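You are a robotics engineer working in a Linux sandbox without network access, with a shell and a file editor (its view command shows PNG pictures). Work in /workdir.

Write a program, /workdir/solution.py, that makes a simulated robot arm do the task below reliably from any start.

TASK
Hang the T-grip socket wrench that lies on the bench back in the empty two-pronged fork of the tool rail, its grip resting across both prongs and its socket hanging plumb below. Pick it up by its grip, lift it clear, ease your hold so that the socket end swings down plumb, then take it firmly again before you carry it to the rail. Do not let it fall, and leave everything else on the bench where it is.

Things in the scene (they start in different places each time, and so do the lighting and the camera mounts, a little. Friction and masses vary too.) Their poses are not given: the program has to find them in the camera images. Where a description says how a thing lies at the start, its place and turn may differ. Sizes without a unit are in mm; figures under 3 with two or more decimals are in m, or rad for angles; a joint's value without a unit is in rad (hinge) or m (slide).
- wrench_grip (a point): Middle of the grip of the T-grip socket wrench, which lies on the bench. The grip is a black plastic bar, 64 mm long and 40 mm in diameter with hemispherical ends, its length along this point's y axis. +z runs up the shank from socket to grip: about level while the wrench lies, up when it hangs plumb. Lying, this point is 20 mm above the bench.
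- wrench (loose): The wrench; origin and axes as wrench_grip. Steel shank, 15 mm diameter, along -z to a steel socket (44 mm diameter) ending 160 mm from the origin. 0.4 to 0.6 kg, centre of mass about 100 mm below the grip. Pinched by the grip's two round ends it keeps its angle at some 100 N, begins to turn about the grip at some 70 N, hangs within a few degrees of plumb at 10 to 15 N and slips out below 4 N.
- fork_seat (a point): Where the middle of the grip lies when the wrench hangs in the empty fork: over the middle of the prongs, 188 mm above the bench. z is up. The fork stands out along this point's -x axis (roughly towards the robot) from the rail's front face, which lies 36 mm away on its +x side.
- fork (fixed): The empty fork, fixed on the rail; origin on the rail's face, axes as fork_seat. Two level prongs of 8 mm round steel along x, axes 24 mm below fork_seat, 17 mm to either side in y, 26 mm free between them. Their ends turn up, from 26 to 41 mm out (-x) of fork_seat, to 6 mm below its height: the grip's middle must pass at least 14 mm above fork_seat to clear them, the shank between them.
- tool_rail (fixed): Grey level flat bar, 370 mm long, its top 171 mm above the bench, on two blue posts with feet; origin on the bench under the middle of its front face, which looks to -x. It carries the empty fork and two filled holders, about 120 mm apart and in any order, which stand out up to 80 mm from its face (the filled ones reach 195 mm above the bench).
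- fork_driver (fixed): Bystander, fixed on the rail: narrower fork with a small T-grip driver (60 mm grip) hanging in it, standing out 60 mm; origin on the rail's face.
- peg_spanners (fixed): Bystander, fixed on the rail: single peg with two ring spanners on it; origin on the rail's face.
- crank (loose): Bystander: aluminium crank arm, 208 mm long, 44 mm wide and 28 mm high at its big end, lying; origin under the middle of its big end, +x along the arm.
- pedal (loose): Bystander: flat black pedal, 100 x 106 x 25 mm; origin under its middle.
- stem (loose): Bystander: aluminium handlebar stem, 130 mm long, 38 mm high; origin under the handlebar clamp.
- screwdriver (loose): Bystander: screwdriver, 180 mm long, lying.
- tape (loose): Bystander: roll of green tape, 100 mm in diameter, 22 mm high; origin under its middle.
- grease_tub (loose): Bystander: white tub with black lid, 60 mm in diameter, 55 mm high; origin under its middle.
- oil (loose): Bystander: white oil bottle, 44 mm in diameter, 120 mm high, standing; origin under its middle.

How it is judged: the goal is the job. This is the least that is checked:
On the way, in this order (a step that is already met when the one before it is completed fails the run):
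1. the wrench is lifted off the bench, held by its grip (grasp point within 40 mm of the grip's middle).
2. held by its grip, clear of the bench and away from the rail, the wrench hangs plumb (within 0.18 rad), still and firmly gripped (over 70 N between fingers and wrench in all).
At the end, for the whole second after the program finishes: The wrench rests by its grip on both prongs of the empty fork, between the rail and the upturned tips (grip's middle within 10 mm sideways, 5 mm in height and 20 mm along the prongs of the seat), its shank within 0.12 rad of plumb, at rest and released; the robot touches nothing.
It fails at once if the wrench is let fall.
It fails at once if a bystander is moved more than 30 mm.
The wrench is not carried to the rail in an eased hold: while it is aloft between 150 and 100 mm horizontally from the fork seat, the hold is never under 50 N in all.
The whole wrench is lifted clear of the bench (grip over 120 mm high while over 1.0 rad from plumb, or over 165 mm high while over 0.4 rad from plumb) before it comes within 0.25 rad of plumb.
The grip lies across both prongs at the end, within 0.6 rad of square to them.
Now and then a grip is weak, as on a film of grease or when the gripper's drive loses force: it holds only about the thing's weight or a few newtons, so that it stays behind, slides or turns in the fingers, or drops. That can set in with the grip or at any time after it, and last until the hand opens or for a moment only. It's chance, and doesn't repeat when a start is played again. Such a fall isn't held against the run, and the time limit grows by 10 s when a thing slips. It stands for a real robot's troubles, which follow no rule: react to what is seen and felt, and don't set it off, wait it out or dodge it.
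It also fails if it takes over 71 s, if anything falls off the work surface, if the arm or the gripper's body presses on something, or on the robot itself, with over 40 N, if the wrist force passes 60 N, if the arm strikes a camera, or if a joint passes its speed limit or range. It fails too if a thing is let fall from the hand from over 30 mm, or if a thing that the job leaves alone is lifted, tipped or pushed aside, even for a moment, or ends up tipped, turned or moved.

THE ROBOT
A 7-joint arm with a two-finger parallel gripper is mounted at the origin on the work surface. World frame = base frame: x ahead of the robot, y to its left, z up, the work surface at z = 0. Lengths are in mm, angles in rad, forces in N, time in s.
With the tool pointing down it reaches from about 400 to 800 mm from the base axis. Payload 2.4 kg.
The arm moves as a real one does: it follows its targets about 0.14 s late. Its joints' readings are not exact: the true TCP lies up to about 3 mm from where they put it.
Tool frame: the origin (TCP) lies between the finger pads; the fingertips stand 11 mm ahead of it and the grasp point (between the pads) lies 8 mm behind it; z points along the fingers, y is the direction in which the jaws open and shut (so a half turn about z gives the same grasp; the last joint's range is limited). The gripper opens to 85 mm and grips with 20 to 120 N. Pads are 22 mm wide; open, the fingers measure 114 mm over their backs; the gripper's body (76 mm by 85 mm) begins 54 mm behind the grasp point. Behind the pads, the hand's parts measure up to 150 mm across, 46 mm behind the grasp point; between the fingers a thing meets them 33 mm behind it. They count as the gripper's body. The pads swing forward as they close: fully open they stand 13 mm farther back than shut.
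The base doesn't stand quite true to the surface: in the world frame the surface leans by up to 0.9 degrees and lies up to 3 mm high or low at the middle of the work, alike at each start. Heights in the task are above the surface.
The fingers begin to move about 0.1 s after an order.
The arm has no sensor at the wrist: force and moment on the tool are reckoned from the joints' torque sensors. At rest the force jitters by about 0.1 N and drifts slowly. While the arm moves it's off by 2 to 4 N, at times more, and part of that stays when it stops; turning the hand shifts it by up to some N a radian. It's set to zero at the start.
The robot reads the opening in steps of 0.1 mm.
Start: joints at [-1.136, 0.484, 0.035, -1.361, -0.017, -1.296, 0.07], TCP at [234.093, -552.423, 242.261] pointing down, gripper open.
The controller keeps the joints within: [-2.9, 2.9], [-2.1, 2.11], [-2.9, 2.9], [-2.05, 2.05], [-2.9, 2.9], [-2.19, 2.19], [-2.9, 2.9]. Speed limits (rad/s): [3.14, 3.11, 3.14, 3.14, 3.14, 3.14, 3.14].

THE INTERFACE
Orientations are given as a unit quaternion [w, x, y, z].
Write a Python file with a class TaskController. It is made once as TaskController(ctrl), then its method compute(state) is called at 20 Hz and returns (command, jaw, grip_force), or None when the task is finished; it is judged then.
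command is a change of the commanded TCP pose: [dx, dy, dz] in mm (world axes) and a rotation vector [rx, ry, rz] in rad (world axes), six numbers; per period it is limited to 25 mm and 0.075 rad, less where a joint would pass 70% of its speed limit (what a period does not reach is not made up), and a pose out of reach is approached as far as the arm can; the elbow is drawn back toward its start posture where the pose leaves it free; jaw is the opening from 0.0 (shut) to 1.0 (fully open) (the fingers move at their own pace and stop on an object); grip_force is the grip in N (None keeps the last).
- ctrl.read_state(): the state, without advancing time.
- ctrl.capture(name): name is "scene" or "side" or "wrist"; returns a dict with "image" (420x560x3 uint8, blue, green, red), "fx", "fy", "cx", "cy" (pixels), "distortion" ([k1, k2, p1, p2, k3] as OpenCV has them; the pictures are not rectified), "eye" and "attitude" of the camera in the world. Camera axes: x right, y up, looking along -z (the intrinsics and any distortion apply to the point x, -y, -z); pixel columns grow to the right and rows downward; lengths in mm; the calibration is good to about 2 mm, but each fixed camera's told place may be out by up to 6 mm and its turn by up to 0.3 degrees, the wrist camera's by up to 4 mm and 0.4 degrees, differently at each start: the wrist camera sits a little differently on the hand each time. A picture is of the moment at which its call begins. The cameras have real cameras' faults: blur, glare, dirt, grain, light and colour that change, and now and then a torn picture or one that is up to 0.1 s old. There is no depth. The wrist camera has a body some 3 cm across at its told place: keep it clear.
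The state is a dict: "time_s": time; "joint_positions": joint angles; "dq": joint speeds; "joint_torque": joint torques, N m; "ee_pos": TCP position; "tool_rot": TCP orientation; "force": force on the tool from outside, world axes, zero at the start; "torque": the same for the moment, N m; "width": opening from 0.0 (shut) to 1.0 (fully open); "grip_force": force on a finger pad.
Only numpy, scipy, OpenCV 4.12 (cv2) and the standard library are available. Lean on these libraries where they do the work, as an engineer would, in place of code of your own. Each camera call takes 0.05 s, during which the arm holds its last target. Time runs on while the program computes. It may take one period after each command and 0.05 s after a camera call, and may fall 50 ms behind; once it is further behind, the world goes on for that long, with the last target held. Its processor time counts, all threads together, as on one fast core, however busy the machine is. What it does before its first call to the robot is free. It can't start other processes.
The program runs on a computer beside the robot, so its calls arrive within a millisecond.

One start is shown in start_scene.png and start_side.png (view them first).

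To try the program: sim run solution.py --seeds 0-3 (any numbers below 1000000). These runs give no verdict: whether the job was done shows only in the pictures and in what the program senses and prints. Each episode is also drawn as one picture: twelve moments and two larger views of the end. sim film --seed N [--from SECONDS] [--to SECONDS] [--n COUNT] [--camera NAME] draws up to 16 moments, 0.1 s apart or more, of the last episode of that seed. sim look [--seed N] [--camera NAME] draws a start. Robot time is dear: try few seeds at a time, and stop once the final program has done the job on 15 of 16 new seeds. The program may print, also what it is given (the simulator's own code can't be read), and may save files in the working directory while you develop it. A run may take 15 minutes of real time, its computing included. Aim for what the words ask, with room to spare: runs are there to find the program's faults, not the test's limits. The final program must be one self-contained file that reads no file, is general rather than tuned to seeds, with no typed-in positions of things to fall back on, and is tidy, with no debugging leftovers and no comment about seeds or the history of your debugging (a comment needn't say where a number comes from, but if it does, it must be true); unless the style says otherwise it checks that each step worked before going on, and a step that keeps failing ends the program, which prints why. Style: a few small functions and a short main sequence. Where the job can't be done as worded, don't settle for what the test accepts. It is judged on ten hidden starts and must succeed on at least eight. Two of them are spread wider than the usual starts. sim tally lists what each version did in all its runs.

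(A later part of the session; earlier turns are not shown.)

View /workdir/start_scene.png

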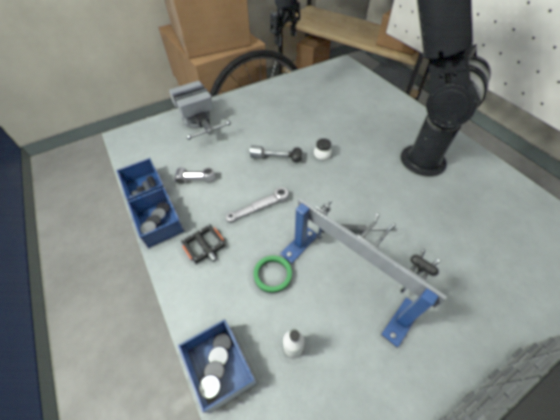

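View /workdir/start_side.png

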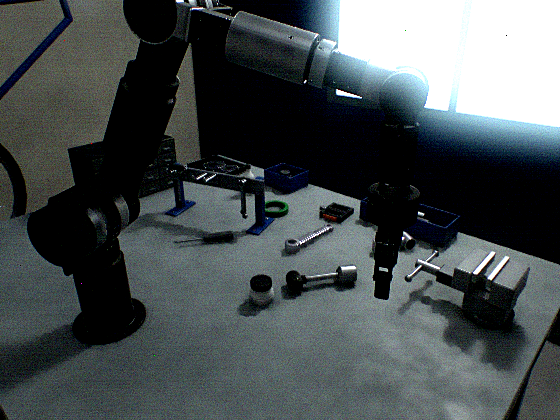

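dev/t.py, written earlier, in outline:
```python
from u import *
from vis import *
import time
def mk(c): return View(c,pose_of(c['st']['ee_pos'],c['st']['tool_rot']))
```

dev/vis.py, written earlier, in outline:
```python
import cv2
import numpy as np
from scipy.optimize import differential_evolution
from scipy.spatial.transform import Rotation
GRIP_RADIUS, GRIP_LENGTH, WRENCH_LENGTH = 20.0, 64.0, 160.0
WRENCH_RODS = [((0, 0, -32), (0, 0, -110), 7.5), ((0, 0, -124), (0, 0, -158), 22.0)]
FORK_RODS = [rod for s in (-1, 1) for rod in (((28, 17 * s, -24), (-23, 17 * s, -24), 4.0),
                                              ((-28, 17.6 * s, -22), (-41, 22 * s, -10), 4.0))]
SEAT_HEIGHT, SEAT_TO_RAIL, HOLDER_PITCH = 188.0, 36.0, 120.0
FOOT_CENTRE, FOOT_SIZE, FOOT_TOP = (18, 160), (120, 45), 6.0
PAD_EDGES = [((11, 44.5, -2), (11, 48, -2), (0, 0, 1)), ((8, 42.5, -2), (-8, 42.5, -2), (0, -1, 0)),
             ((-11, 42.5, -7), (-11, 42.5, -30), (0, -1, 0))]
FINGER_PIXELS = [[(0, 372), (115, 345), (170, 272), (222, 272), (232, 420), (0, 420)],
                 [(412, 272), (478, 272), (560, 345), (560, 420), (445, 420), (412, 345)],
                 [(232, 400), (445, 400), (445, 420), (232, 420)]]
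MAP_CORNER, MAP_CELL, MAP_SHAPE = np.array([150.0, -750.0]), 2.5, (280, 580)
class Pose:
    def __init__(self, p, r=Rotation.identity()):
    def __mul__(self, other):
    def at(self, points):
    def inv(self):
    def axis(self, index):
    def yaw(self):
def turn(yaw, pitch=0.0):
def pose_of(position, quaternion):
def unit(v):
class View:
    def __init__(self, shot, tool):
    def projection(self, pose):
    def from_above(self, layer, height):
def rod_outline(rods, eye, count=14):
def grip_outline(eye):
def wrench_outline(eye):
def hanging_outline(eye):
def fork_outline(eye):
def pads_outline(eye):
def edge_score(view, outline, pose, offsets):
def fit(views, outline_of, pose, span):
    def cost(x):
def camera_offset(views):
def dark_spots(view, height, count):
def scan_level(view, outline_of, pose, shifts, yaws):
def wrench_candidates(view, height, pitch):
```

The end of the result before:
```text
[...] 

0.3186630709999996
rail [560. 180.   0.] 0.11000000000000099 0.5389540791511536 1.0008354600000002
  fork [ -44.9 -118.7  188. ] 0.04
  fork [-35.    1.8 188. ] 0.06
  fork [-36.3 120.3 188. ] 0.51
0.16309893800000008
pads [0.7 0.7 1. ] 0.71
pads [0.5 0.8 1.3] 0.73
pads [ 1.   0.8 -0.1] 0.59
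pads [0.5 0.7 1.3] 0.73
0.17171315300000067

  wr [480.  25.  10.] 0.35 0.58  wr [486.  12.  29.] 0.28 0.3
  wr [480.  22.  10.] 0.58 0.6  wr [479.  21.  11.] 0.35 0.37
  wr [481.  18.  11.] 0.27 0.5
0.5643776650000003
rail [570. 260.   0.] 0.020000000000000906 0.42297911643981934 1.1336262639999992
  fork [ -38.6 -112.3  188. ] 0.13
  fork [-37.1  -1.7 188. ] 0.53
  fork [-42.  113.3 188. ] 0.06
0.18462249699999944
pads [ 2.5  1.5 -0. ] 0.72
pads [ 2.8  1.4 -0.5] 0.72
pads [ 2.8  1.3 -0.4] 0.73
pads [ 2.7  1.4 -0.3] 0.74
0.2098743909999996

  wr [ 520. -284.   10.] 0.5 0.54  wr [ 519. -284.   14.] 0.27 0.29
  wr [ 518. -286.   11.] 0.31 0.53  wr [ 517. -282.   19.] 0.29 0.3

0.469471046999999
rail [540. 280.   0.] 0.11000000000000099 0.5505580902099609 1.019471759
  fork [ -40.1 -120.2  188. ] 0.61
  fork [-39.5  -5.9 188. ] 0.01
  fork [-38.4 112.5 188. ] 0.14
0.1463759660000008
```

```bash
cd /workdir/dev; cat vis.py base.py > p2.py; cat >> p2.py <<'E'
def hand(yaw,tilt=0.): return turn(yaw,-tilt)*Rotation.from_euler('x',np.pi)
class TaskController(Base):
    name='ex'
    def look(s):
        c=s.shot(); v=View(c,pose_of(c['st']['ee_pos'],c['st']['tool_rot'])); v.camera.p+=v.tool.r.apply(s.off); return v
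    def pr(s,t,k=2):
        for i in range(round(t*20)):
            yield np.zeros(6)
            if i%k==0: st=s.st;print('%.2f jaw %.2f f %s w %.2f gf %.1f'%(st['time_s'],s.jaw*85,s.f,st['width']*85,st['grip_force']),st['force'].round(1),s.r.inv().apply(st['torque']).round(2),(st['ee_pos']-s.p).round(1))
    def main(s):
        s.off=np.zeros(3)
        yield from s.move((480,-300,400),hand(-.3,.33),v=400); yield from s.wait(0.3); v=s.look()
        s.off=camera_offset([v]); v.camera.p+=v.tool.r.apply(s.off)
        w,sc=max(wrench_candidates(v,20,np.pi/2),key=lambda c:c[1]); print(w.p,sc)
        yaw=(w.yaw()+np.pi/2+.4)%np.pi-np.pi/2-.4
        yield from s.move(w.p+[0,0,200],hand(yaw)); yield from s.wait(.3); v1=s.look()
        w,sc=fit([v1],wrench_outline,w,[0,8,8,.08,0,0]); print(w.p,sc,w.yaw())
        yield from s.move(w.p+[0,0,70],hand(yaw)); yield from s.wait(.3); v2=s.look()
        for V in ([v1],[v2],[v1,v2]):
            w2,sc=fit(V,wrench_outline,w,[10,5,5,.05,.0,0]); print(w2.p,sc,w2.yaw())
        w=w2; yaw=(w.yaw()+np.pi/2+.4)%np.pi-np.pi/2-.4
        yield from s.move([*w.p[:2],13],hand(yaw),v=100); yield from s.pr(.3); s.shot()
        s.jaw=0; yield from s.pr(1.2); s.shot()
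        yield from s.move([*w.p[:2],230],v=200); yield from s.pr(.5); s.shot()
        s.f=40; yield from s.pr(1.); s.shot()
        s.f=20; yield from s.pr(1.5); s.shot()
        w0=s.st['width']*85
        for d in np.arange(-3,1.5,.2):
            s.jaw=(w0+d)/85; yield from s.pr(.3,3)
            if s.st['grip_force']<7: break
        yield from s.pr(1.,3); s.shot()
        s.jaw=0;s.f=120; yield from s.pr(1.); s.shot()
E
cd ..; sim run dev/p2.py --seeds 3
```

```text
seed 3: ran (22.15 s)
  peaks (forces smoothed over 0.04 s; joint_speed as a share of its limit): {'wrist_N': 24.33, 'joint_speed': 0.2}
  printed:
    shot 1.85 [-0.4 -0.2  1.1] [-0.001 -0.002 -0.001] [-0.72  0.11  0.2  -1.49  0.05 -1.22 -0.23]
    [ 490.  -250.5   20. ] 0.52631325
    shot 3.15 [-0.8 -0.5  1.1] [-0.002 -0.001  0.001] [-0.51  0.37  0.13 -1.58 -0.05 -1.19  0.18]
    [ 490.00008914 -251.22485603   20.        ] 0.45467308163642883 2.5841538165771634
    shot 4.2 [ 0.1 -0.4  1.5] [-0.002 -0.001  0.   ] [-0.47  0.53  0.07 -1.7  -0.05 -0.91  0.18]
    [ 488.03383795 -250.69052702   10.43029388] 0.513404369354248 2.5838905653644644
    [ 488.10433214 -250.26106864   11.45028044] 0.47029709815979004 2.5901144473390563
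    [ 488.2135437  -250.42257494   11.43655217] 0.4846019148826599 2.586590281443397
    5.50 jaw 85.00 f 120 w 84.94 gf 0.0 [-0.4 -1.3 -2.1] [-0.07 -0.05  0.04] [-0.2 -0.   2.2]
    5.60 jaw 85.00 f 120 w 84.94 gf 0.0 [ 0.3 -0.5 -1.8] [ 0.02 -0.02 -0.01] [-0.2 -0.   0.9]
    5.70 jaw 85.00 f 120 w 84.94 gf 0.0 [ 0.5 -0.3 -1.7] [ 0.02 -0.02 -0.01] [-0.3  0.   0.8]
    shot 5.75 [-0.4  0.1  0.7] [-0.001 -0.001 -0.   ] [-0.43  0.66  0.03 -1.74 -0.03 -0.75  0.16]
    5.85 jaw 0.00 f 120 w 84.94 gf 0.0 [ 0.9 -0.5 -1.7] [ 0.01 -0.   -0.  ] [-0.6  0.2  0.6]
    5.95 jaw 0.00 f 120 w 79.43 gf 0.0 [ 0.7 -0.6 -2.2] [ 0.   -0.03 -0.01] [-0.8  0.3  0.4]
    6.05 jaw 0.00 f 120 w 66.00 gf 0.0 [ 0.4  0.3 -1.7] [ 0.06 -0.05 -0.02] [-0.6  0.2  0.4]
    6.15 jaw 0.00 f 120 w 58.80 gf 126.4 [-1.2  1.6  8.9] [ 0.13 -0.44 -0.02] [ 0.2 -0.4  1.8]
    6.25 jaw 0.00 f 120 w 58.80 gf 126.2 [-2.   1.6  9.9] [ 0.16 -0.44 -0.05] [ 0.2 -0.4  1.8]
    6.35 jaw 0.00 f 120 w 58.80 gf 126.2 [-1.6  1.9  9.4] [ 0.17 -0.39 -0.03] [ 0.2 -0.4  1.8]
    6.45 jaw 0.00 f 120 w 58.80 gf 126.2 [-2.1  2.  10.4] [ 0.16 -0.46 -0.04] [ 0.2 -0.4  1.8]
    6.55 jaw 0.00 f 120 w 58.80 gf 126.2 [-2.1  2.1 10.3] [ 0.16 -0.48 -0.05] [ 0.2 -0.4  1.8]
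    6.65 jaw 0.00 f 120 w 58.80 gf 126.3 [-2.2  2.3 10.8] [ 0.17 -0.53 -0.06] [ 0.2 -0.4  1.8]
    6.75 jaw 0.00 f 120 w 58.80 gf 126.3 [-2.3  2.6 10.9] [ 0.17 -0.54 -0.05] [ 0.2 -0.4  1.8]
    6.85 jaw 0.00 f 120 w 58.80 gf 126.3 [-2.7  2.5 11. ] [ 0.16 -0.6  -0.05] [ 0.2 -0.4  1.8]
    6.95 jaw 0.00 f 120 w 58.80 gf 126.3 [-2.9  2.7 11.1] [ 0.15 -0.61 -0.05] [ 0.2 -0.4  1.8]
    shot 7.0 [ 0.2 -0.4  1.8] [-0.002 -0.002  0.   ] [-0.42  0.66  0.01 -1.73 -0.01 -0.75  0.15]
    8.75 jaw 0.00 f 120 w 57.81 gf 129.6 [-2.2  1.3 -6.6] [-0.02 -0.72  0.02] [ 0.1  0.2 -1.8]
    8.85 jaw 0.00 f 120 w 57.81 gf 129.6 [-1.2  0.5 -7.4] [-0.01 -0.68  0.01] [ 0.1  0.4 -0.1]
    8.95 jaw 0.00 f 120 w 57.81 gf 129.7 [-1.4  0.8 -7.5] [-0.01 -0.7  -0.02] [-0.2  0.4  0.1]
    9.05 jaw 0.00 f 120 w 57.81 gf 129.7 [-1.4  0.9 -7.9] [-0.02 -0.7   0.03] [-0.2  0.3  0.2]
    9.15 jaw 0.00 f 120 w 57.81 gf 129.7 [-1.5  0.5 -7.4] [-0.03 -0.66  0.01] [-0.   0.2  0.4]
    shot 9.2 [0.  0.2 0.4] [-0.    -0.001  0.   ] [-0.41  0.39 -0.   -1.54  0.   -1.22  0.14]
    9.30 jaw 0.00 f 40 w 57.81 gf 129.7 [-1.8  0.9 -7.1] [-0.05 -0.71  0.02] [0.1 0.2 0.5]
    9.40 jaw 0.00 f 40 w 57.81 gf 129.7 [-1.9  0.6 -7.5] [-0.06 -0.71  0.03] [0.1 0.1 0.5]
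    9.50 jaw 0.00 f 40 w 57.81 gf 129.7 [-1.8  0.6 -7.2] [-0.03 -0.7   0.03] [0.1 0.1 0.6]
    9.60 jaw 0.00 f 40 w 57.81 gf 129.7 [-1.9  0.7 -7.2] [-0.03 -0.69  0.02] [-0.1 -0.3  0.6]
    9.70 jaw 0.00 f 40 w 57.81 gf 129.7 [-1.9  0.5 -6.9] [-0.05 -0.67  0.01] [-0.3 -0.7  0.7]
    9.80 jaw 0.00 f 40 w 57.81 gf 129.7 [-1.4  0.4 -6.9] [-0.05 -0.66  0.03] [-0.3 -0.7  0.8]
    9.90 jaw 0.00 f 40 w 57.81 gf 129.7 [-1.5  0.4 -6.8] [-0.05 -0.66  0.04] [-0.2 -0.6  0.8]
    10.00 jaw 0.00 f 40 w 57.81 gf 129.7 [-1.4  0.5 -6.5] [-0.05 -0.63  0.04] [-0.2 -0.4  0.9]
    10.10 jaw 0.00 f 40 w 57.81 gf 129.7 [-0.9  0.9 -6.7] [-0.01 -0.65 -0.01] [-0.1 -0.3  0.9]
    10.20 jaw 0.00 f 40 w 57.81 gf 129.7 [-1.4  0.2 -6.3] [-0.05 -0.63  0.03] [-0.1 -0.2  0.9]
    shot 10.25 [-0.  -0.1  0.9] [-0.001 -0.001  0.   ] [-0.41  0.39 -0.01 -1.54  0.   -1.22  0.14]
    10.35 jaw 0.00 f 20 w 57.81 gf 129.7 [-1.5 -0.  -6.7] [-0.07 -0.63  0.05] [-0.  -0.1  0.9]
    10.45 jaw 0.00 f 20 w 57.81 gf 129.7 [-1.6  0.2 -6.7] [-0.07 -0.66  0.03] [-0.  -0.1  1. ]
    10.55 jaw 0.00 f 20 w 57.81 gf 129.7 [-1.7  0.3 -6.7] [-0.07 -0.65  0.03] [-0.  -0.1  1. ]
    10.65 jaw 0.00 f 20 w 57.81 gf 129.7 [-1.8  0.4 -7. ] [-0.05 -0.66  0.03] [-0.  -0.1  1. ]
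    10.75 jaw 0.00 f 20 w 57.81 gf 129.7 [-1.2 -0.  -7. ] [-0.05 -0.63  0.02] [-0.  -0.1  0.9]
    10.85 jaw 0.00 f 20 w 57.81 gf 129.7 [-1.5  0.3 -6.4] [-0.06 -0.65  0.03] [-0.1 -0.1  0.7]
    10.95 jaw 0.00 f 20 w 57.81 gf 129.7 [-1.7  0.6 -6.4] [-0.07 -0.63  0.02] [-0.1 -0.1  0.7]
    11.05 jaw 0.00 f 20 w 57.81 gf 129.7 [-1.4  0.4 -6.2] [-0.06 -0.63  0.03] [-0.1 -0.1  0.6]
    11.15 jaw 0.00 f 20 w 57.81 gf 129.7 [-1.3  0.2 -6.2] [-0.06 -0.63  0.02] [-0.1 -0.1  0.6]
    11.25 jaw 0.00 f 20 w 57.81 gf 129.7 [-1.7  0.3 -6.4] [-0.06 -0.63  0.05] [-0.1 -0.   0.6]
    11.35 jaw 0.00 f 20 w 57.81 gf 129.7 [-1.6  0.4 -6.5] [-0.06 -0.63  0.02] [-0.1 -0.   0.6]
    11.45 jaw 0.00 f 20 w 57.81 gf 129.7 [-1.6  0.6 -6.5] [-0.04 -0.66  0.03] [-0.1 -0.   0.6]
    11.55 jaw 0.00 f 20 w 57.81 gf 129.7 [-1.6  0.2 -6.6] [-0.07 -0.65  0.02] [-0.1 -0.   0.6]
    11.65 jaw 0.00 f 20 w 57.81 gf 129.7 [-1.7  0.4 -6.5] [-0.06 -0.66  0.03] [-0.1 -0.   0.6]
    11.75 jaw 0.00 f 20 w 57.81 gf 129.7 [-1.8  0.1 -6.8] [-0.06 -0.65  0.05] [-0.1 -0.1  0.6]
    shot 11.8 [-0.1 -0.1  0.6] [-0.001 -0.001 -0.   ] [-0.4   0.39 -0.01 -1.54  0.   -1.22  0.14]
    11.90 jaw 54.81 f 20 w 57.81 gf 129.7 [-1.8  0.1 -6.8] [-0.07 -0.67  0.04] [-0.1 -0.   0.6]
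    12.05 jaw 54.81 f 20 w 57.81 gf 129.7 [-1.7  0.3 -6.8] [-0.05 -0.67  0.02] [-0.1 -0.1  0.6]
    12.20 jaw 55.01 f 20 w 57.81 gf 129.7 [-1.8  0.4 -6.8] [-0.06 -0.67  0.04] [-0.1 -0.1  0.6]
    12.35 jaw 55.01 f 20 w 57.81 gf 129.7 [-1.4  0.3 -6.8] [-0.07 -0.65  0.04] [-0.1 -0.1  0.6]
    12.50 jaw 55.21 f 20 w 57.81 gf 129.7 [-1.6  0.2 -6.6] [-0.06 -0.64  0.04] [-0.1 -0.1  0.6]
    12.65 jaw 55.21 f 20 w 57.81 gf 129.7 [-1.5  0.3 -7. ] [-0.07 -0.66  0.02] [-0.1 -0.1  0.6]
    12.80 jaw 55.41 f 20 w 57.81 gf 129.7 [-1.5  0.4 -6.9] [-0.06 -0.66  0.02] [-0.1 -0.1  0.6]
    12.95 jaw 55.41 f 20 w 57.81 gf 129.7 [-1.6  0.4 -7.2] [-0.04 -0.67  0.03] [-0.1 -0.1  0.6]
    13.10 jaw 55.61 f 20 w 57.81 gf 129.7 [-1.7  0.4 -6.9] [-0.06 -0.68  0.03] [-0.1 -0.1  0.6]
    13.25 jaw 55.61 f 20 w 57.81 gf 129.7 [-1.6  0.3 -7. ] [-0.06 -0.67  0.05] [-0.1 -0.1  0.6]
    13.40 jaw 55.81 f 20 w 57.81 gf 129.7 [-1.7  0.4 -7. ] [-0.04 -0.68  0.03] [-0.1 -0.1  0.6]
    13.55 jaw 55.81 f 20 w 57.81 gf 129.7 [-1.6  0.6 -7. ] [-0.05 -0.68  0.02] [-0.1 -0.1  0.6]
    13.70 jaw 56.01 f 20 w 57.81 gf 129.7 [-1.5  0.5 -7. ] [-0.05 -0.67  0.02] [-0.1 -0.1  0.6]
    13.85 jaw 56.01 f 20 w 57.81 gf 129.7 [-1.8  0.3 -7. ] [-0.06 -0.68  0.02] [-0.1 -0.1  0.6]
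    14.00 jaw 56.21 f 20 w 57.81 gf 129.7 [-1.9  0.5 -6.9] [-0.05 -0.67  0.04] [-0.1 -0.1  0.6]
    14.15 jaw 56.21 f 20 w 57.81 gf 129.7 [-1.7  0.6 -7.1] [-0.05 -0.67  0.04] [-0.1 -0.1  0.6]
    14.30 jaw 56.41 f 20 w 57.81 gf 129.7 [-1.6  0.4 -7.1] [-0.06 -0.67  0.03] [-0.1 -0.1  0.6]
    14.45 jaw 56.41 f 20 w 57.81 gf 129.7 [-1.7  0.5 -7.2] [-0.06 -0.68  0.03] [-0.1 -0.1  0.6]
    14.60 jaw 56.61 f 20 w 57.81 gf 129.7 [-2.   0.5 -7.2] [-0.06 -0.7   0.02] [-0.1 -0.1  0.6]
    14.75 jaw 56.61 f 20 w 57.81 gf 129.7 [-1.9  0.7 -7.3] [-0.07 -0.72  0.04] [-0.1 -0.1  0.6]
    14.90 jaw 56.81 f 20 w 57.81 gf 129.7 [-1.9  0.3 -7.1] [-0.06 -0.69  0.03] [-0.1  0.   0.6]
    15.05 jaw 56.81 f 20 w 57.81 gf 129.7 [-1.9  0.  -7.1] [-0.07 -0.68  0.04] [-0.1 -0.   0.6]
    15.20 jaw 57.01 f 20 w 57.81 gf 129.7 [-1.5  0.2 -6.9] [-0.06 -0.64  0.03] [ 0.  -0.1  0.6]
    15.35 jaw 57.01 f 20 w 57.81 gf 129.7 [-1.6  0.3 -6.9] [-0.06 -0.66  0.03] [ 0.  -0.1  0.6]
    15.50 jaw 57.21 f 20 w 57.81 gf 129.7 [-1.5  0.4 -6.9] [-0.05 -0.64  0.03] [ 0.  -0.1  0.6]
    15.65 jaw 57.21 f 20 w 57.81 gf 129.7 [-1.3  0.4 -6.8] [-0.05 -0.64  0.03] [-0.  -0.1  0.6]
    15.80 jaw 57.41 f 20 w 57.81 gf 129.7 [-1.3  0.2 -6.7] [-0.04 -0.63  0.03] [-0.  -0.1  0.6]
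    15.95 jaw 57.41 f 20 w 57.81 gf 128.4 [-1.3  0.2 -6.6] [-0.05 -0.64  0.02] [-0.  -0.1  0.6]
    16.10 jaw 57.61 f 20 w 57.81 gf 128.4 [-1.   0.3 -6.7] [-0.05 -0.63  0.03] [-0.  -0.1  0.6]
    16.25 jaw 57.61 f 20 w 57.95 gf 123.0 [-1.3  0.2 -6.6] [-0.08 -0.63  0.03] [-0.  -0.1  0.6]
    16.40 jaw 57.81 f 20 w 57.95 gf 123.0 [-1.6 -0.3 -6.3] [-0.06 -0.61  0.02] [ 0.1 -0.1  0.7]
    16.55 jaw 57.81 f 20 w 58.23 gf 117.7 [-1.7 -0.2 -6.4] [-0.1  -0.64  0.04] [ 0.1 -0.2  0.8]
    16.70 jaw 58.01 f 20 w 58.23 gf 117.7 [-1.7 -0.1 -6.3] [-0.08 -0.64  0.07] [ 0.1 -0.2  0.8]
    16.85 jaw 58.01 f 20 w 58.37 gf 112.4 [-2.  -0.3 -6.6] [-0.12 -0.65  0.06] [ 0.1 -0.2  0.8]
    17.00 jaw 58.21 f 20 w 58.37 gf 112.4 [-2.  -0.1 -6.3] [-0.09 -0.66  0.05] [ 0.1 -0.2  0.8]
    17.15 jaw 58.21 f 20 w 58.51 gf 107.2 [-1.8 -0.3 -6.3] [-0.09 -0.64  0.06] [ 0.1 -0.2  0.8]
    17.30 jaw 58.41 f 20 w 58.51 gf 107.2 [-1.7 -0.1 -6.1] [-0.09 -0.62  0.06] [ 0.1 -0.2  0.8]
    17.45 jaw 58.41 f 20 w 58.80 gf 102.0 [-1.8  0.  -6.3] [-0.08 -0.66  0.04] [ 0.1 -0.2  0.8]
    17.60 jaw 58.61 f 20 w 58.80 gf 102.0 [-1.5  0.2 -6.1] [-0.08 -0.63  0.04] [ 0.1 -0.1  0.8]
    17.75 jaw 58.61 f 20 w 58.94 gf 96.8 [-1.4  0.3 -6. ] [-0.06 -0.61  0.04] [ 0.1 -0.1  0.7]
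    17.90 jaw 58.81 f 20 w 58.94 gf 96.8 [-1.3  0.3 -6.1] [-0.05 -0.6   0.02] [ 0.1 -0.1  0.6]
    18.05 jaw 58.81 f 20 w 59.08 gf 91.7 [-1.4  0.4 -6.2] [-0.04 -0.63  0.02] [ 0.1 -0.1  0.6]
    18.20 jaw 59.01 f 20 w 59.08 gf 91.7 [-1.2  0.3 -5.8] [-0.05 -0.58  0.02] [ 0.1 -0.1  0.6]
    18.35 jaw 59.01 f 20 w 59.22 gf 86.7 [-1.   0.3 -5.8] [-0.05 -0.58  0.03] [ 0.1 -0.1  0.6]
    18.50 jaw 59.21 f 20 w 59.36 gf 86.7 [-0.9 -0.5 -6.2] [-0.1  -0.54  0.04] [ 0.  -0.   0.6]
    18.65 jaw 59.21 f 20 w 59.50 gf 81.7 [-0.4 -0.1 -6.6] [-0.04 -0.59  0.02] [0.1 0.1 0.6]
    18.80 jaw 59.21 f 20 w 59.50 gf 81.7 [-0.7  0.2 -6.4] [-0.03 -0.58 -0.01] [0.1 0.1 0.6]
    18.95 jaw 59.21 f 20 w 59.50 gf 81.7 [-0.8  0.2 -6.6] [-0.03 -0.58  0.01] [0.1 0.2 0.6]
    19.10 jaw 59.21 f 20 w 59.50 gf 81.7 [-0.5  0.2 -6.5] [-0.05 -0.58  0.01] [0.1 0.  0.6]
    19.25 jaw 59.21 f 20 w 59.50 gf 81.7 [-0.8  0.  -6.5] [-0.05 -0.57  0.02] [-0.  -0.1  0.6]
    19.40 jaw 59.21 f 20 w 59.50 gf 81.7 [-0.9 -0.1 -6.6] [-0.07 -0.59  0.04] [-0.  -0.1  0.6]
    19.55 jaw 59.21 f 20 w 59.50 gf 81.7 [-0.8 -0.1 -6.6] [-0.06 -0.58  0.02] [-0.  -0.1  0.6]
    19.70 jaw 59.21 f 20 w 59.50 gf 81.7 [-0.7  0.  -6.4] [-0.06 -0.59  0.02] [-0.  -0.1  0.6]
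    shot 19.75 [-0.  -0.1  0.6] [-0.001 -0.001 -0.   ] [-0.4   0.39 -0.01 -1.53  0.01 -1.22  0.14]
    19.85 jaw 0.00 f 120 w 59.50 gf 81.7 [-0.8 -0.2 -6.5] [-0.06 -0.58  0.02] [-0.  -0.1  0.6]
    19.95 jaw 0.00 f 120 w 57.81 gf 128.9 [-1.4  0.7 -7.4] [-0.05 -0.78  0.03] [-0.1 -0.   0.6]
    20.05 jaw 0.00 f 120 w 57.81 gf 128.7 [-0.9  0.2 -5.4] [-0.03 -0.53  0.02] [-0.  -0.1  0.6]
    20.15 jaw 0.00 f 120 w 57.81 gf 128.8 [-1.4  0.2 -6.4] [-0.07 -0.64  0.02] [-0.1 -0.1  0.6]
    20.25 jaw 0.00 f 120 w 57.81 gf 128.8 [-1.3  0.2 -6.2] [-0.07 -0.59  0.04] [-0.  -0.1  0.6]
    20.35 jaw 0.00 f 120 w 57.81 gf 128.8 [-1.7  0.3 -6.1] [-0.07 -0.63  0.03] [-0.  -0.1  0.6]
    20.45 jaw 0.00 f 120 w 57.81 gf 128.8 [-1.6  0.  -6.2] [-0.06 -0.62  0.03] [-0.  -0.1  0.6]
    20.55 jaw 0.00 f 120 w 57.81 gf 128.8 [-1.5  0.3 -6.1] [-0.07 -0.61  0.03] [-0.1 -0.1  0.6]
    20.65 jaw 0.00 f 120 w 57.81 gf 128.8 [-1.5  0.2 -6. ] [-0.07 -0.63  0.03] [-0.  -0.1  0.6]
    20.75 jaw 0.00 f 120 w 57.81 gf 128.8 [-1.6  0.3 -6.1] [-0.06 -0.62  0.05] [-0.  -0.1  0.6]
    shot 20.8 [-0.  -0.1  0.6] [-0.001 -0.001 -0.   ] [-0.4   0.39 -0.01 -1.53  0.01 -1.22  0.14]
seed 3 drawn, picture: /workdir/pics/film_8_3.png
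1 run
```

```bash
cd /workdir/dev; cat > t2.py <<'E'
from t import *
sh,_=load('ex*')[-1]
cv2.imwrite('m.png',np.vstack([np.hstack([cv2.convertScaleAbs(s['image'],alpha=1.3) for s in sh[i:i+3]]) for i in (0,3)]))
E
python3 t2.py
```

View /workdir/dev/m.png

View /workdir/pics/film_8_3.png

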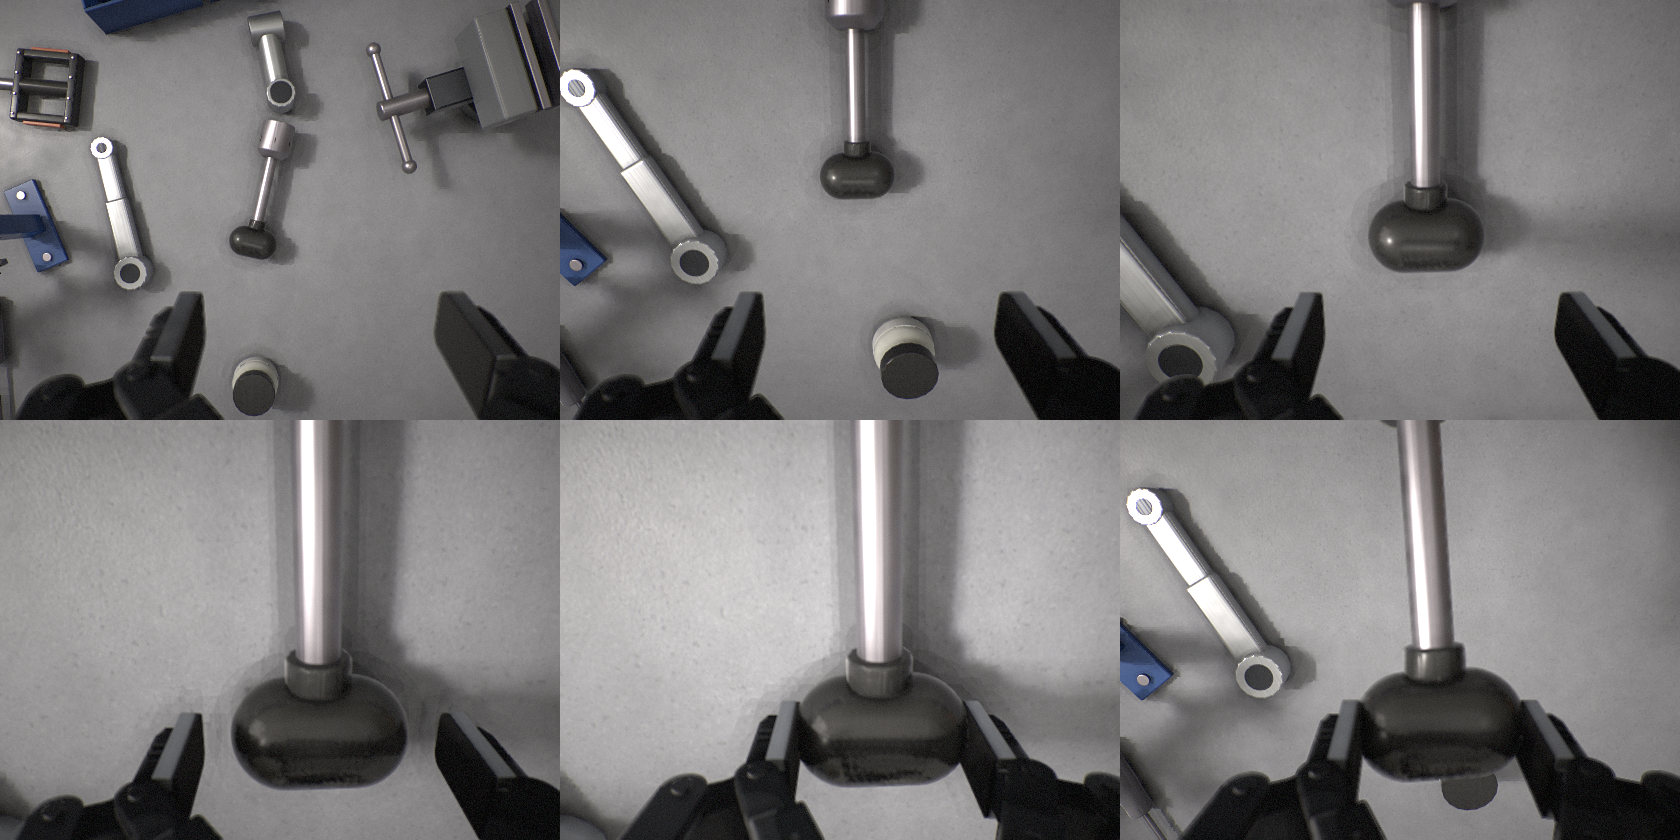

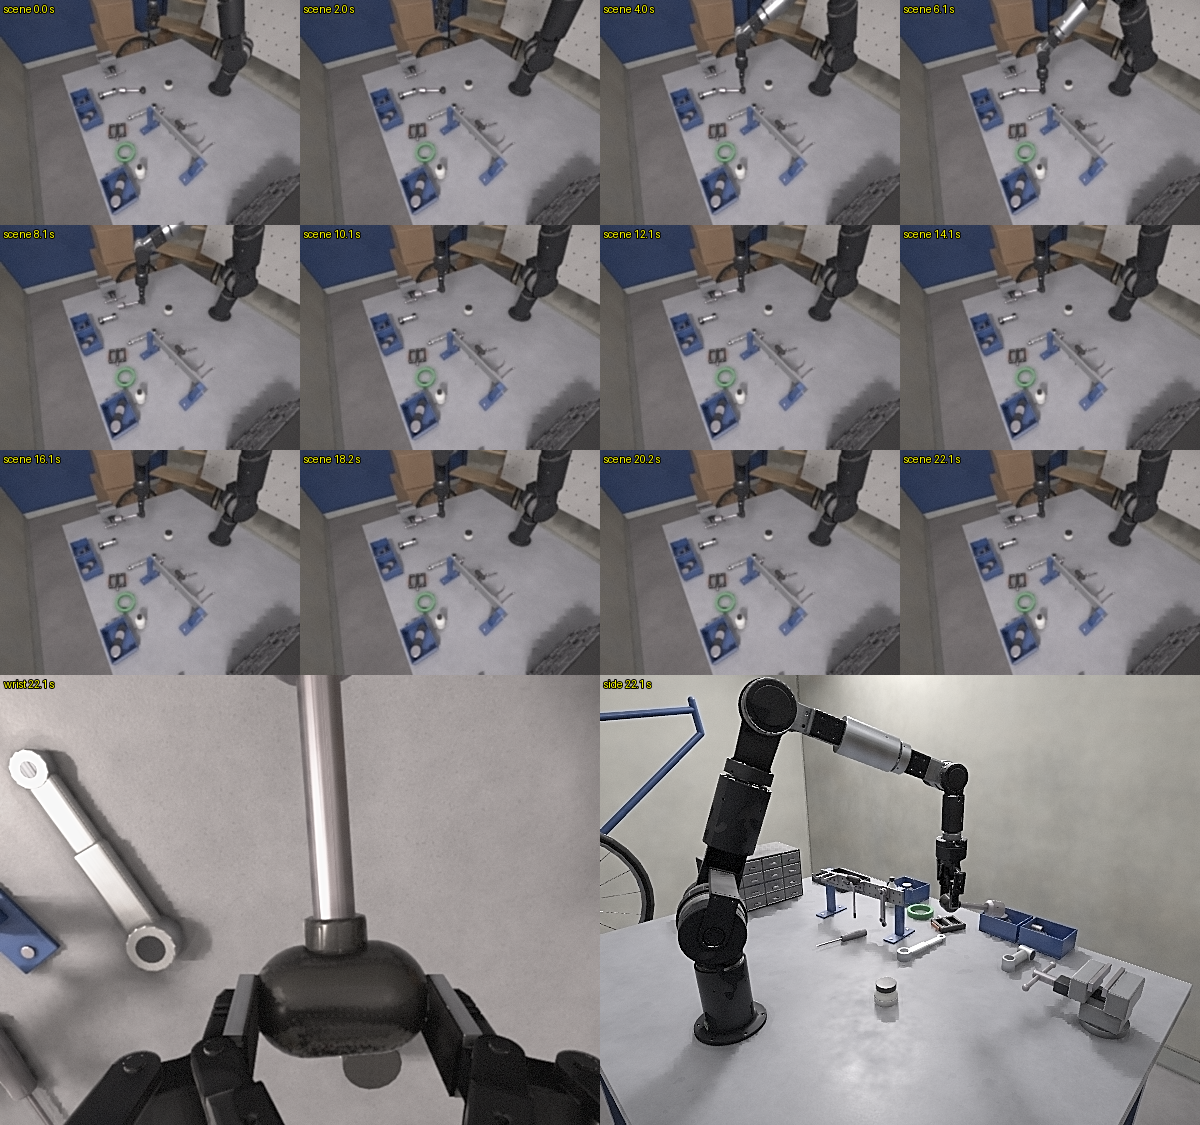

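```bash
cd /workdir/dev; cat > t2.py <<'E'
from t import *
sh,log=load('ex*')[-1]
V=[mk(c) for c in sh]; off=camera_offset(V[:3]); print(off)
for v in V: v.camera.p+=v.tool.r.apply(off)
w=Pose([488,-250,14],turn(2.586,np.pi/2));ims=[]
for i,v in enumerate(V[:6]):
    if i==5: w=v.tool*V[4].tool.inv()*w
    p,s=fit([v],wrench_outline,w,[14,5,5,.1,.1,.0]);print(p.p.round(1),round(s,2),(v.tool.inv()*p).p.round(1),p.r.as_euler('ZYX').round(3),p.axis(2).round(3))
    im=cv2.resize(v.image.clip(0,170)*1.5,None,fx=2,fy=2).astype('u1');draw(v,wrench_outline,p,im,s=2);draw(v,pads_outline,v.tool,im,(0,255,0),s=2);ims.append(im[:,300:900])
cv2.imwrite('m.png',np.hstack(ims[2:5]))
for l in log:
    if 6.9<l['time_s']<8: print(round(l['time_s'],2),l['ee_pos'].round(1),round(l['width']*85,2),round(l['grip_force']),l['force'].round(1),l['torque'].round(2))
E
python3 t2.py
```

View /workdir/dev/m.png

```text
[-0.45741926 -0.64909949  3.69279643]
[ 488.6 -248.3    0.7] 0.58 [-136.8  -52.4  376.3] [2.585e+00 1.514e+00 1.000e-03] [-0.847  0.528  0.057]
[ 486.5 -250.2    3.5] 0.53 [ -3.2   0.4 217.6] [-0.554  1.512  3.14 ] [-0.85   0.524 -0.059]
[ 487.6 -250.2    9.7] 0.48 [-3.1  0.1 81.8] [2.585e+00 1.471e+00 1.000e-03] [-0.844  0.526  0.1  ]
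[ 489.1 -250.5   13.1] 0.43 [ 1.1 -0.6  0.6] [ 2.587e+00  1.471e+00 -1.000e-03] [-0.846  0.524  0.1  ]
[ 489.7 -251.4   12.7] 0.36 [ 1.4 -0.2  2.1] [ 2.586  1.472 -0.   ] [-0.846  0.524  0.099]
[ 489.  -250.2  222.8] 0.39 [ 0.6 -0.4  7.6] [ 2.619  1.475 -0.044] [-0.884  0.458  0.095]
6.95 [ 488.5 -250.8   14.8] 58.8 126 [-2.9  2.7 11.1] [0.45 0.44 0.05]
7.0 [ 488.4 -250.8   14.8] 58.8 126 [-2.8  2.5 11.4] [0.46 0.45 0.05]
7.1 [ 488.4 -250.8   14.8] 58.8 126 [-3.1  2.7 11.4] [0.47 0.46 0.04]
7.15 [ 488.5 -250.8   14.8] 58.8 126 [-2.6  2.3  9.3] [0.41 0.43 0.03]
7.2 [ 488.4 -250.8   14.9] 58.8 127 [-1.   1.3  6. ] [0.18 0.17 0.07]
7.25 [ 488.4 -250.7   15.1] 58.65 129 [ 1.1 -0.5 -2.4] [-0.07 -0.12 -0.01]
7.3 [ 487.8 -250.3   16.3] 58.65 129 [-0.9 -0.2 -4.8] [ 0.04  0.14 -0.04]
7.35 [ 487.  -249.8   18.7] 58.65 129 [-1.2 -0.6 -6.5] [ 0.14  0.33 -0.06]
7.4 [ 486.6 -249.6   22.6] 58.65 129 [-1.4  0.1 -7.5] [ 0.28  0.52 -0.04]
7.45 [ 486.4 -249.5   27.7] 58.65 129 [-3.1 -0.1 -8.9] [ 0.36  0.82 -0.09]
7.5 [ 486.5 -249.6   33.7] 58.65 129 [-0.  -1.  -8.3] [ 0.29  0.58 -0.04]
7.55 [ 487.  -249.9   40.6] 58.65 129 [-0.6 -1.1 -8.4] [ 0.25  0.58 -0.05]
7.6 [ 487.5 -250.2   48.3] 58.65 129 [-0.8 -0.9 -6.9] [ 0.25  0.54 -0.05]
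7.65 [ 487.9 -250.3   56.4] 58.65 129 [ 0.7 -0.4 -6.7] [0.27 0.42 0.02]
7.7 [ 488.  -250.4   64.7] 58.65 129 [-0.9 -0.7 -7. ] [ 0.27  0.55 -0.03]
7.75 [ 488.  -250.4   73.4] 58.65 129 [-1.5  0.4 -8.5] [ 0.37  0.65 -0.02]
7.8 [ 488.  -250.4   82.4] 58.65 129 [-0.3 -1.5 -7.8] [ 0.26  0.53 -0.04]
7.85 [ 488.5 -250.9   92.1] 58.09 134 [-0.3 -2.1 -5.9] [-0.    0.04  0.01]
7.9 [ 488.4 -250.6  101.6] 57.81 129 [-1.4 -1.5 -9.8] [ 0.41  0.96 -0.07]
7.95 [ 487.5 -250.   110.8] 57.81 130 [-1.3  0.6 -8.3] [0.46 0.81 0.01]
```

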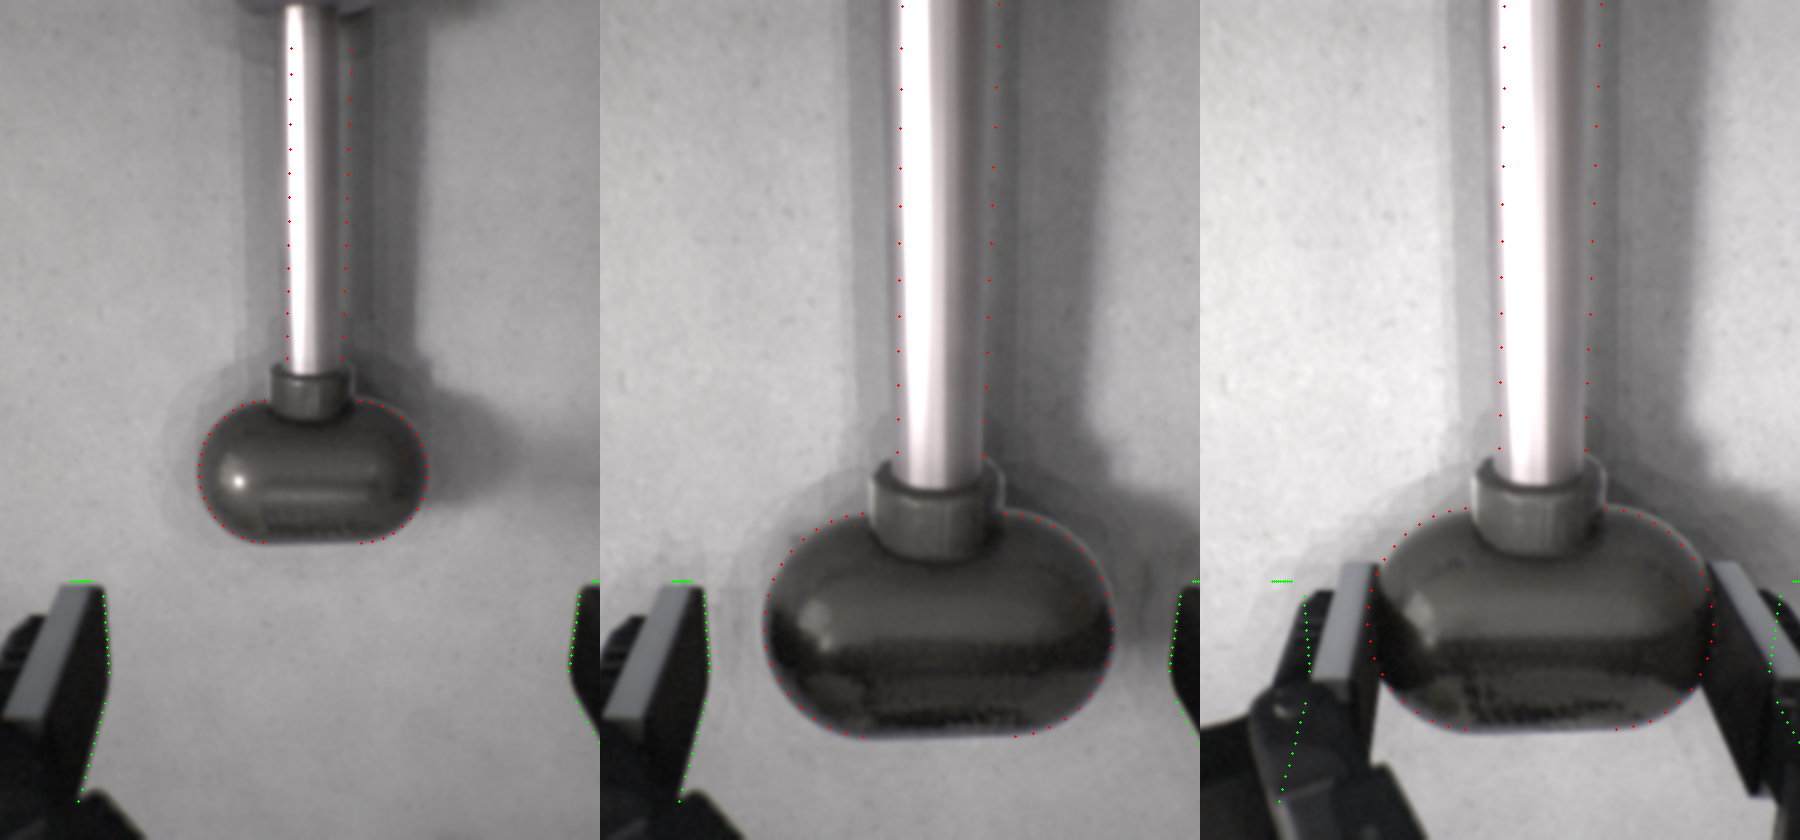

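```bash
cd /workdir/dev; cat > t3.py <<'E'
from t import *
import vis
from scipy.optimize import least_squares
sh,log=load('ex*')[-1]
V=[mk(c) for c in sh]; off=camera_offset(V[:3]); print(off)
for v in V: v.camera.p+=v.tool.r.apply(off)
w=Pose([489,-250.5,18],turn(2.586,np.pi/2))
for Rr in (19,19.3,19.6,20):
  for L in (61,62,63,64):
    vis.GRIP_RADIUS,vis.GRIP_LENGTH=Rr,L
    r=[fit([v],grip_outline,w,[14,5,5,0,0,0]) for v in V[:4]]
    print(Rr,L,[(round(p.p[2],1),round(float(s),2)) for p,s in r])
logs=log+load('sv*')[0][1]
Q=np.array([l['joint_positions'] for l in logs])[::4];P=np.array([l['ee_pos'] for l in logs])[::4]
def fk(x,Q):
    r=R.identity(len(Q));p=np.zeros((len(Q),3))
    for i,(ax,s) in enumerate(zip('zyzyzyz',[1,1,1,-1,1,-1,1])):
        r=r*R.from_euler(ax,s*Q[:,i])
        if i in(0,2,4,6): p=p+r.apply([0,0,x[i//2]])
    return p
r=least_squares(lambda x:(fk(x,Q)-P).ravel(),[300,450,400,300]);print(r.x,np.abs(r.fun).max())
E
python3 t3.py
```

```text
[-0.45741926 -0.64909949  3.69279643]
19 61 [(np.float64(20.8), 0.74), (np.float64(20.6), 0.74), (np.float64(20.5), 0.76), (np.float64(19.4), 0.73)]
19 62 [(np.float64(13.5), 0.75), (np.float64(16.3), 0.74), (np.float64(17.8), 0.76), (np.float64(17.9), 0.74)]
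19 63 [(np.float64(6.5), 0.75), (np.float64(12.5), 0.74), (np.float64(15.3), 0.75), (np.float64(16.4), 0.74)]
19 64 [(np.float64(4.0), 0.74), (np.float64(8.6), 0.74), (np.float64(12.4), 0.74), (np.float64(14.8), 0.73)]
19.3 61 [(np.float64(20.8), 0.74), (np.float64(19.2), 0.74), (np.float64(19.5), 0.75), (np.float64(19.2), 0.71)]
19.3 62 [(np.float64(10.8), 0.74), (np.float64(14.9), 0.74), (np.float64(17.4), 0.76), (np.float64(17.4), 0.73)]
19.3 63 [(np.float64(4.9), 0.75), (np.float64(10.7), 0.74), (np.float64(14.7), 0.76), (np.float64(16.1), 0.74)]
19.3 64 [(np.float64(4.1), 0.74), (np.float64(7.4), 0.74), (np.float64(11.7), 0.75), (np.float64(14.4), 0.74)]
19.6 61 [(np.float64(16.5), 0.73), (np.float64(17.5), 0.74), (np.float64(19.1), 0.73), (np.float64(18.1), 0.69)]
19.6 62 [(np.float64(11.3), 0.74), (np.float64(14.4), 0.74), (np.float64(16.5), 0.75), (np.float64(17.1), 0.71)]
19.6 63 [(np.float64(4.3), 0.74), (np.float64(9.6), 0.74), (np.float64(14.2), 0.76), (np.float64(15.5), 0.73)]
19.6 64 [(np.float64(4.1), 0.74), (np.float64(5.9), 0.74), (np.float64(11.1), 0.76), (np.float64(14.1), 0.74)]
20 61 [(np.float64(14.3), 0.72), (np.float64(16.0), 0.73), (np.float64(17.3), 0.7), (np.float64(16.8), 0.66)]
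20 62 [(np.float64(9.4), 0.73), (np.float64(11.5), 0.74), (np.float64(15.3), 0.72), (np.float64(15.9), 0.68)]
20 63 [(np.float64(4.0), 0.74), (np.float64(8.3), 0.74), (np.float64(12.8), 0.74), (np.float64(14.9), 0.71)]
20 64 [(np.float64(4.0), 0.73), (np.float64(4.1), 0.75), (np.float64(10.5), 0.76), (np.float64(13.5), 0.73)]
[310.34784543 437.99711437 408.90159225 344.65507184] 37.91248246400106
```

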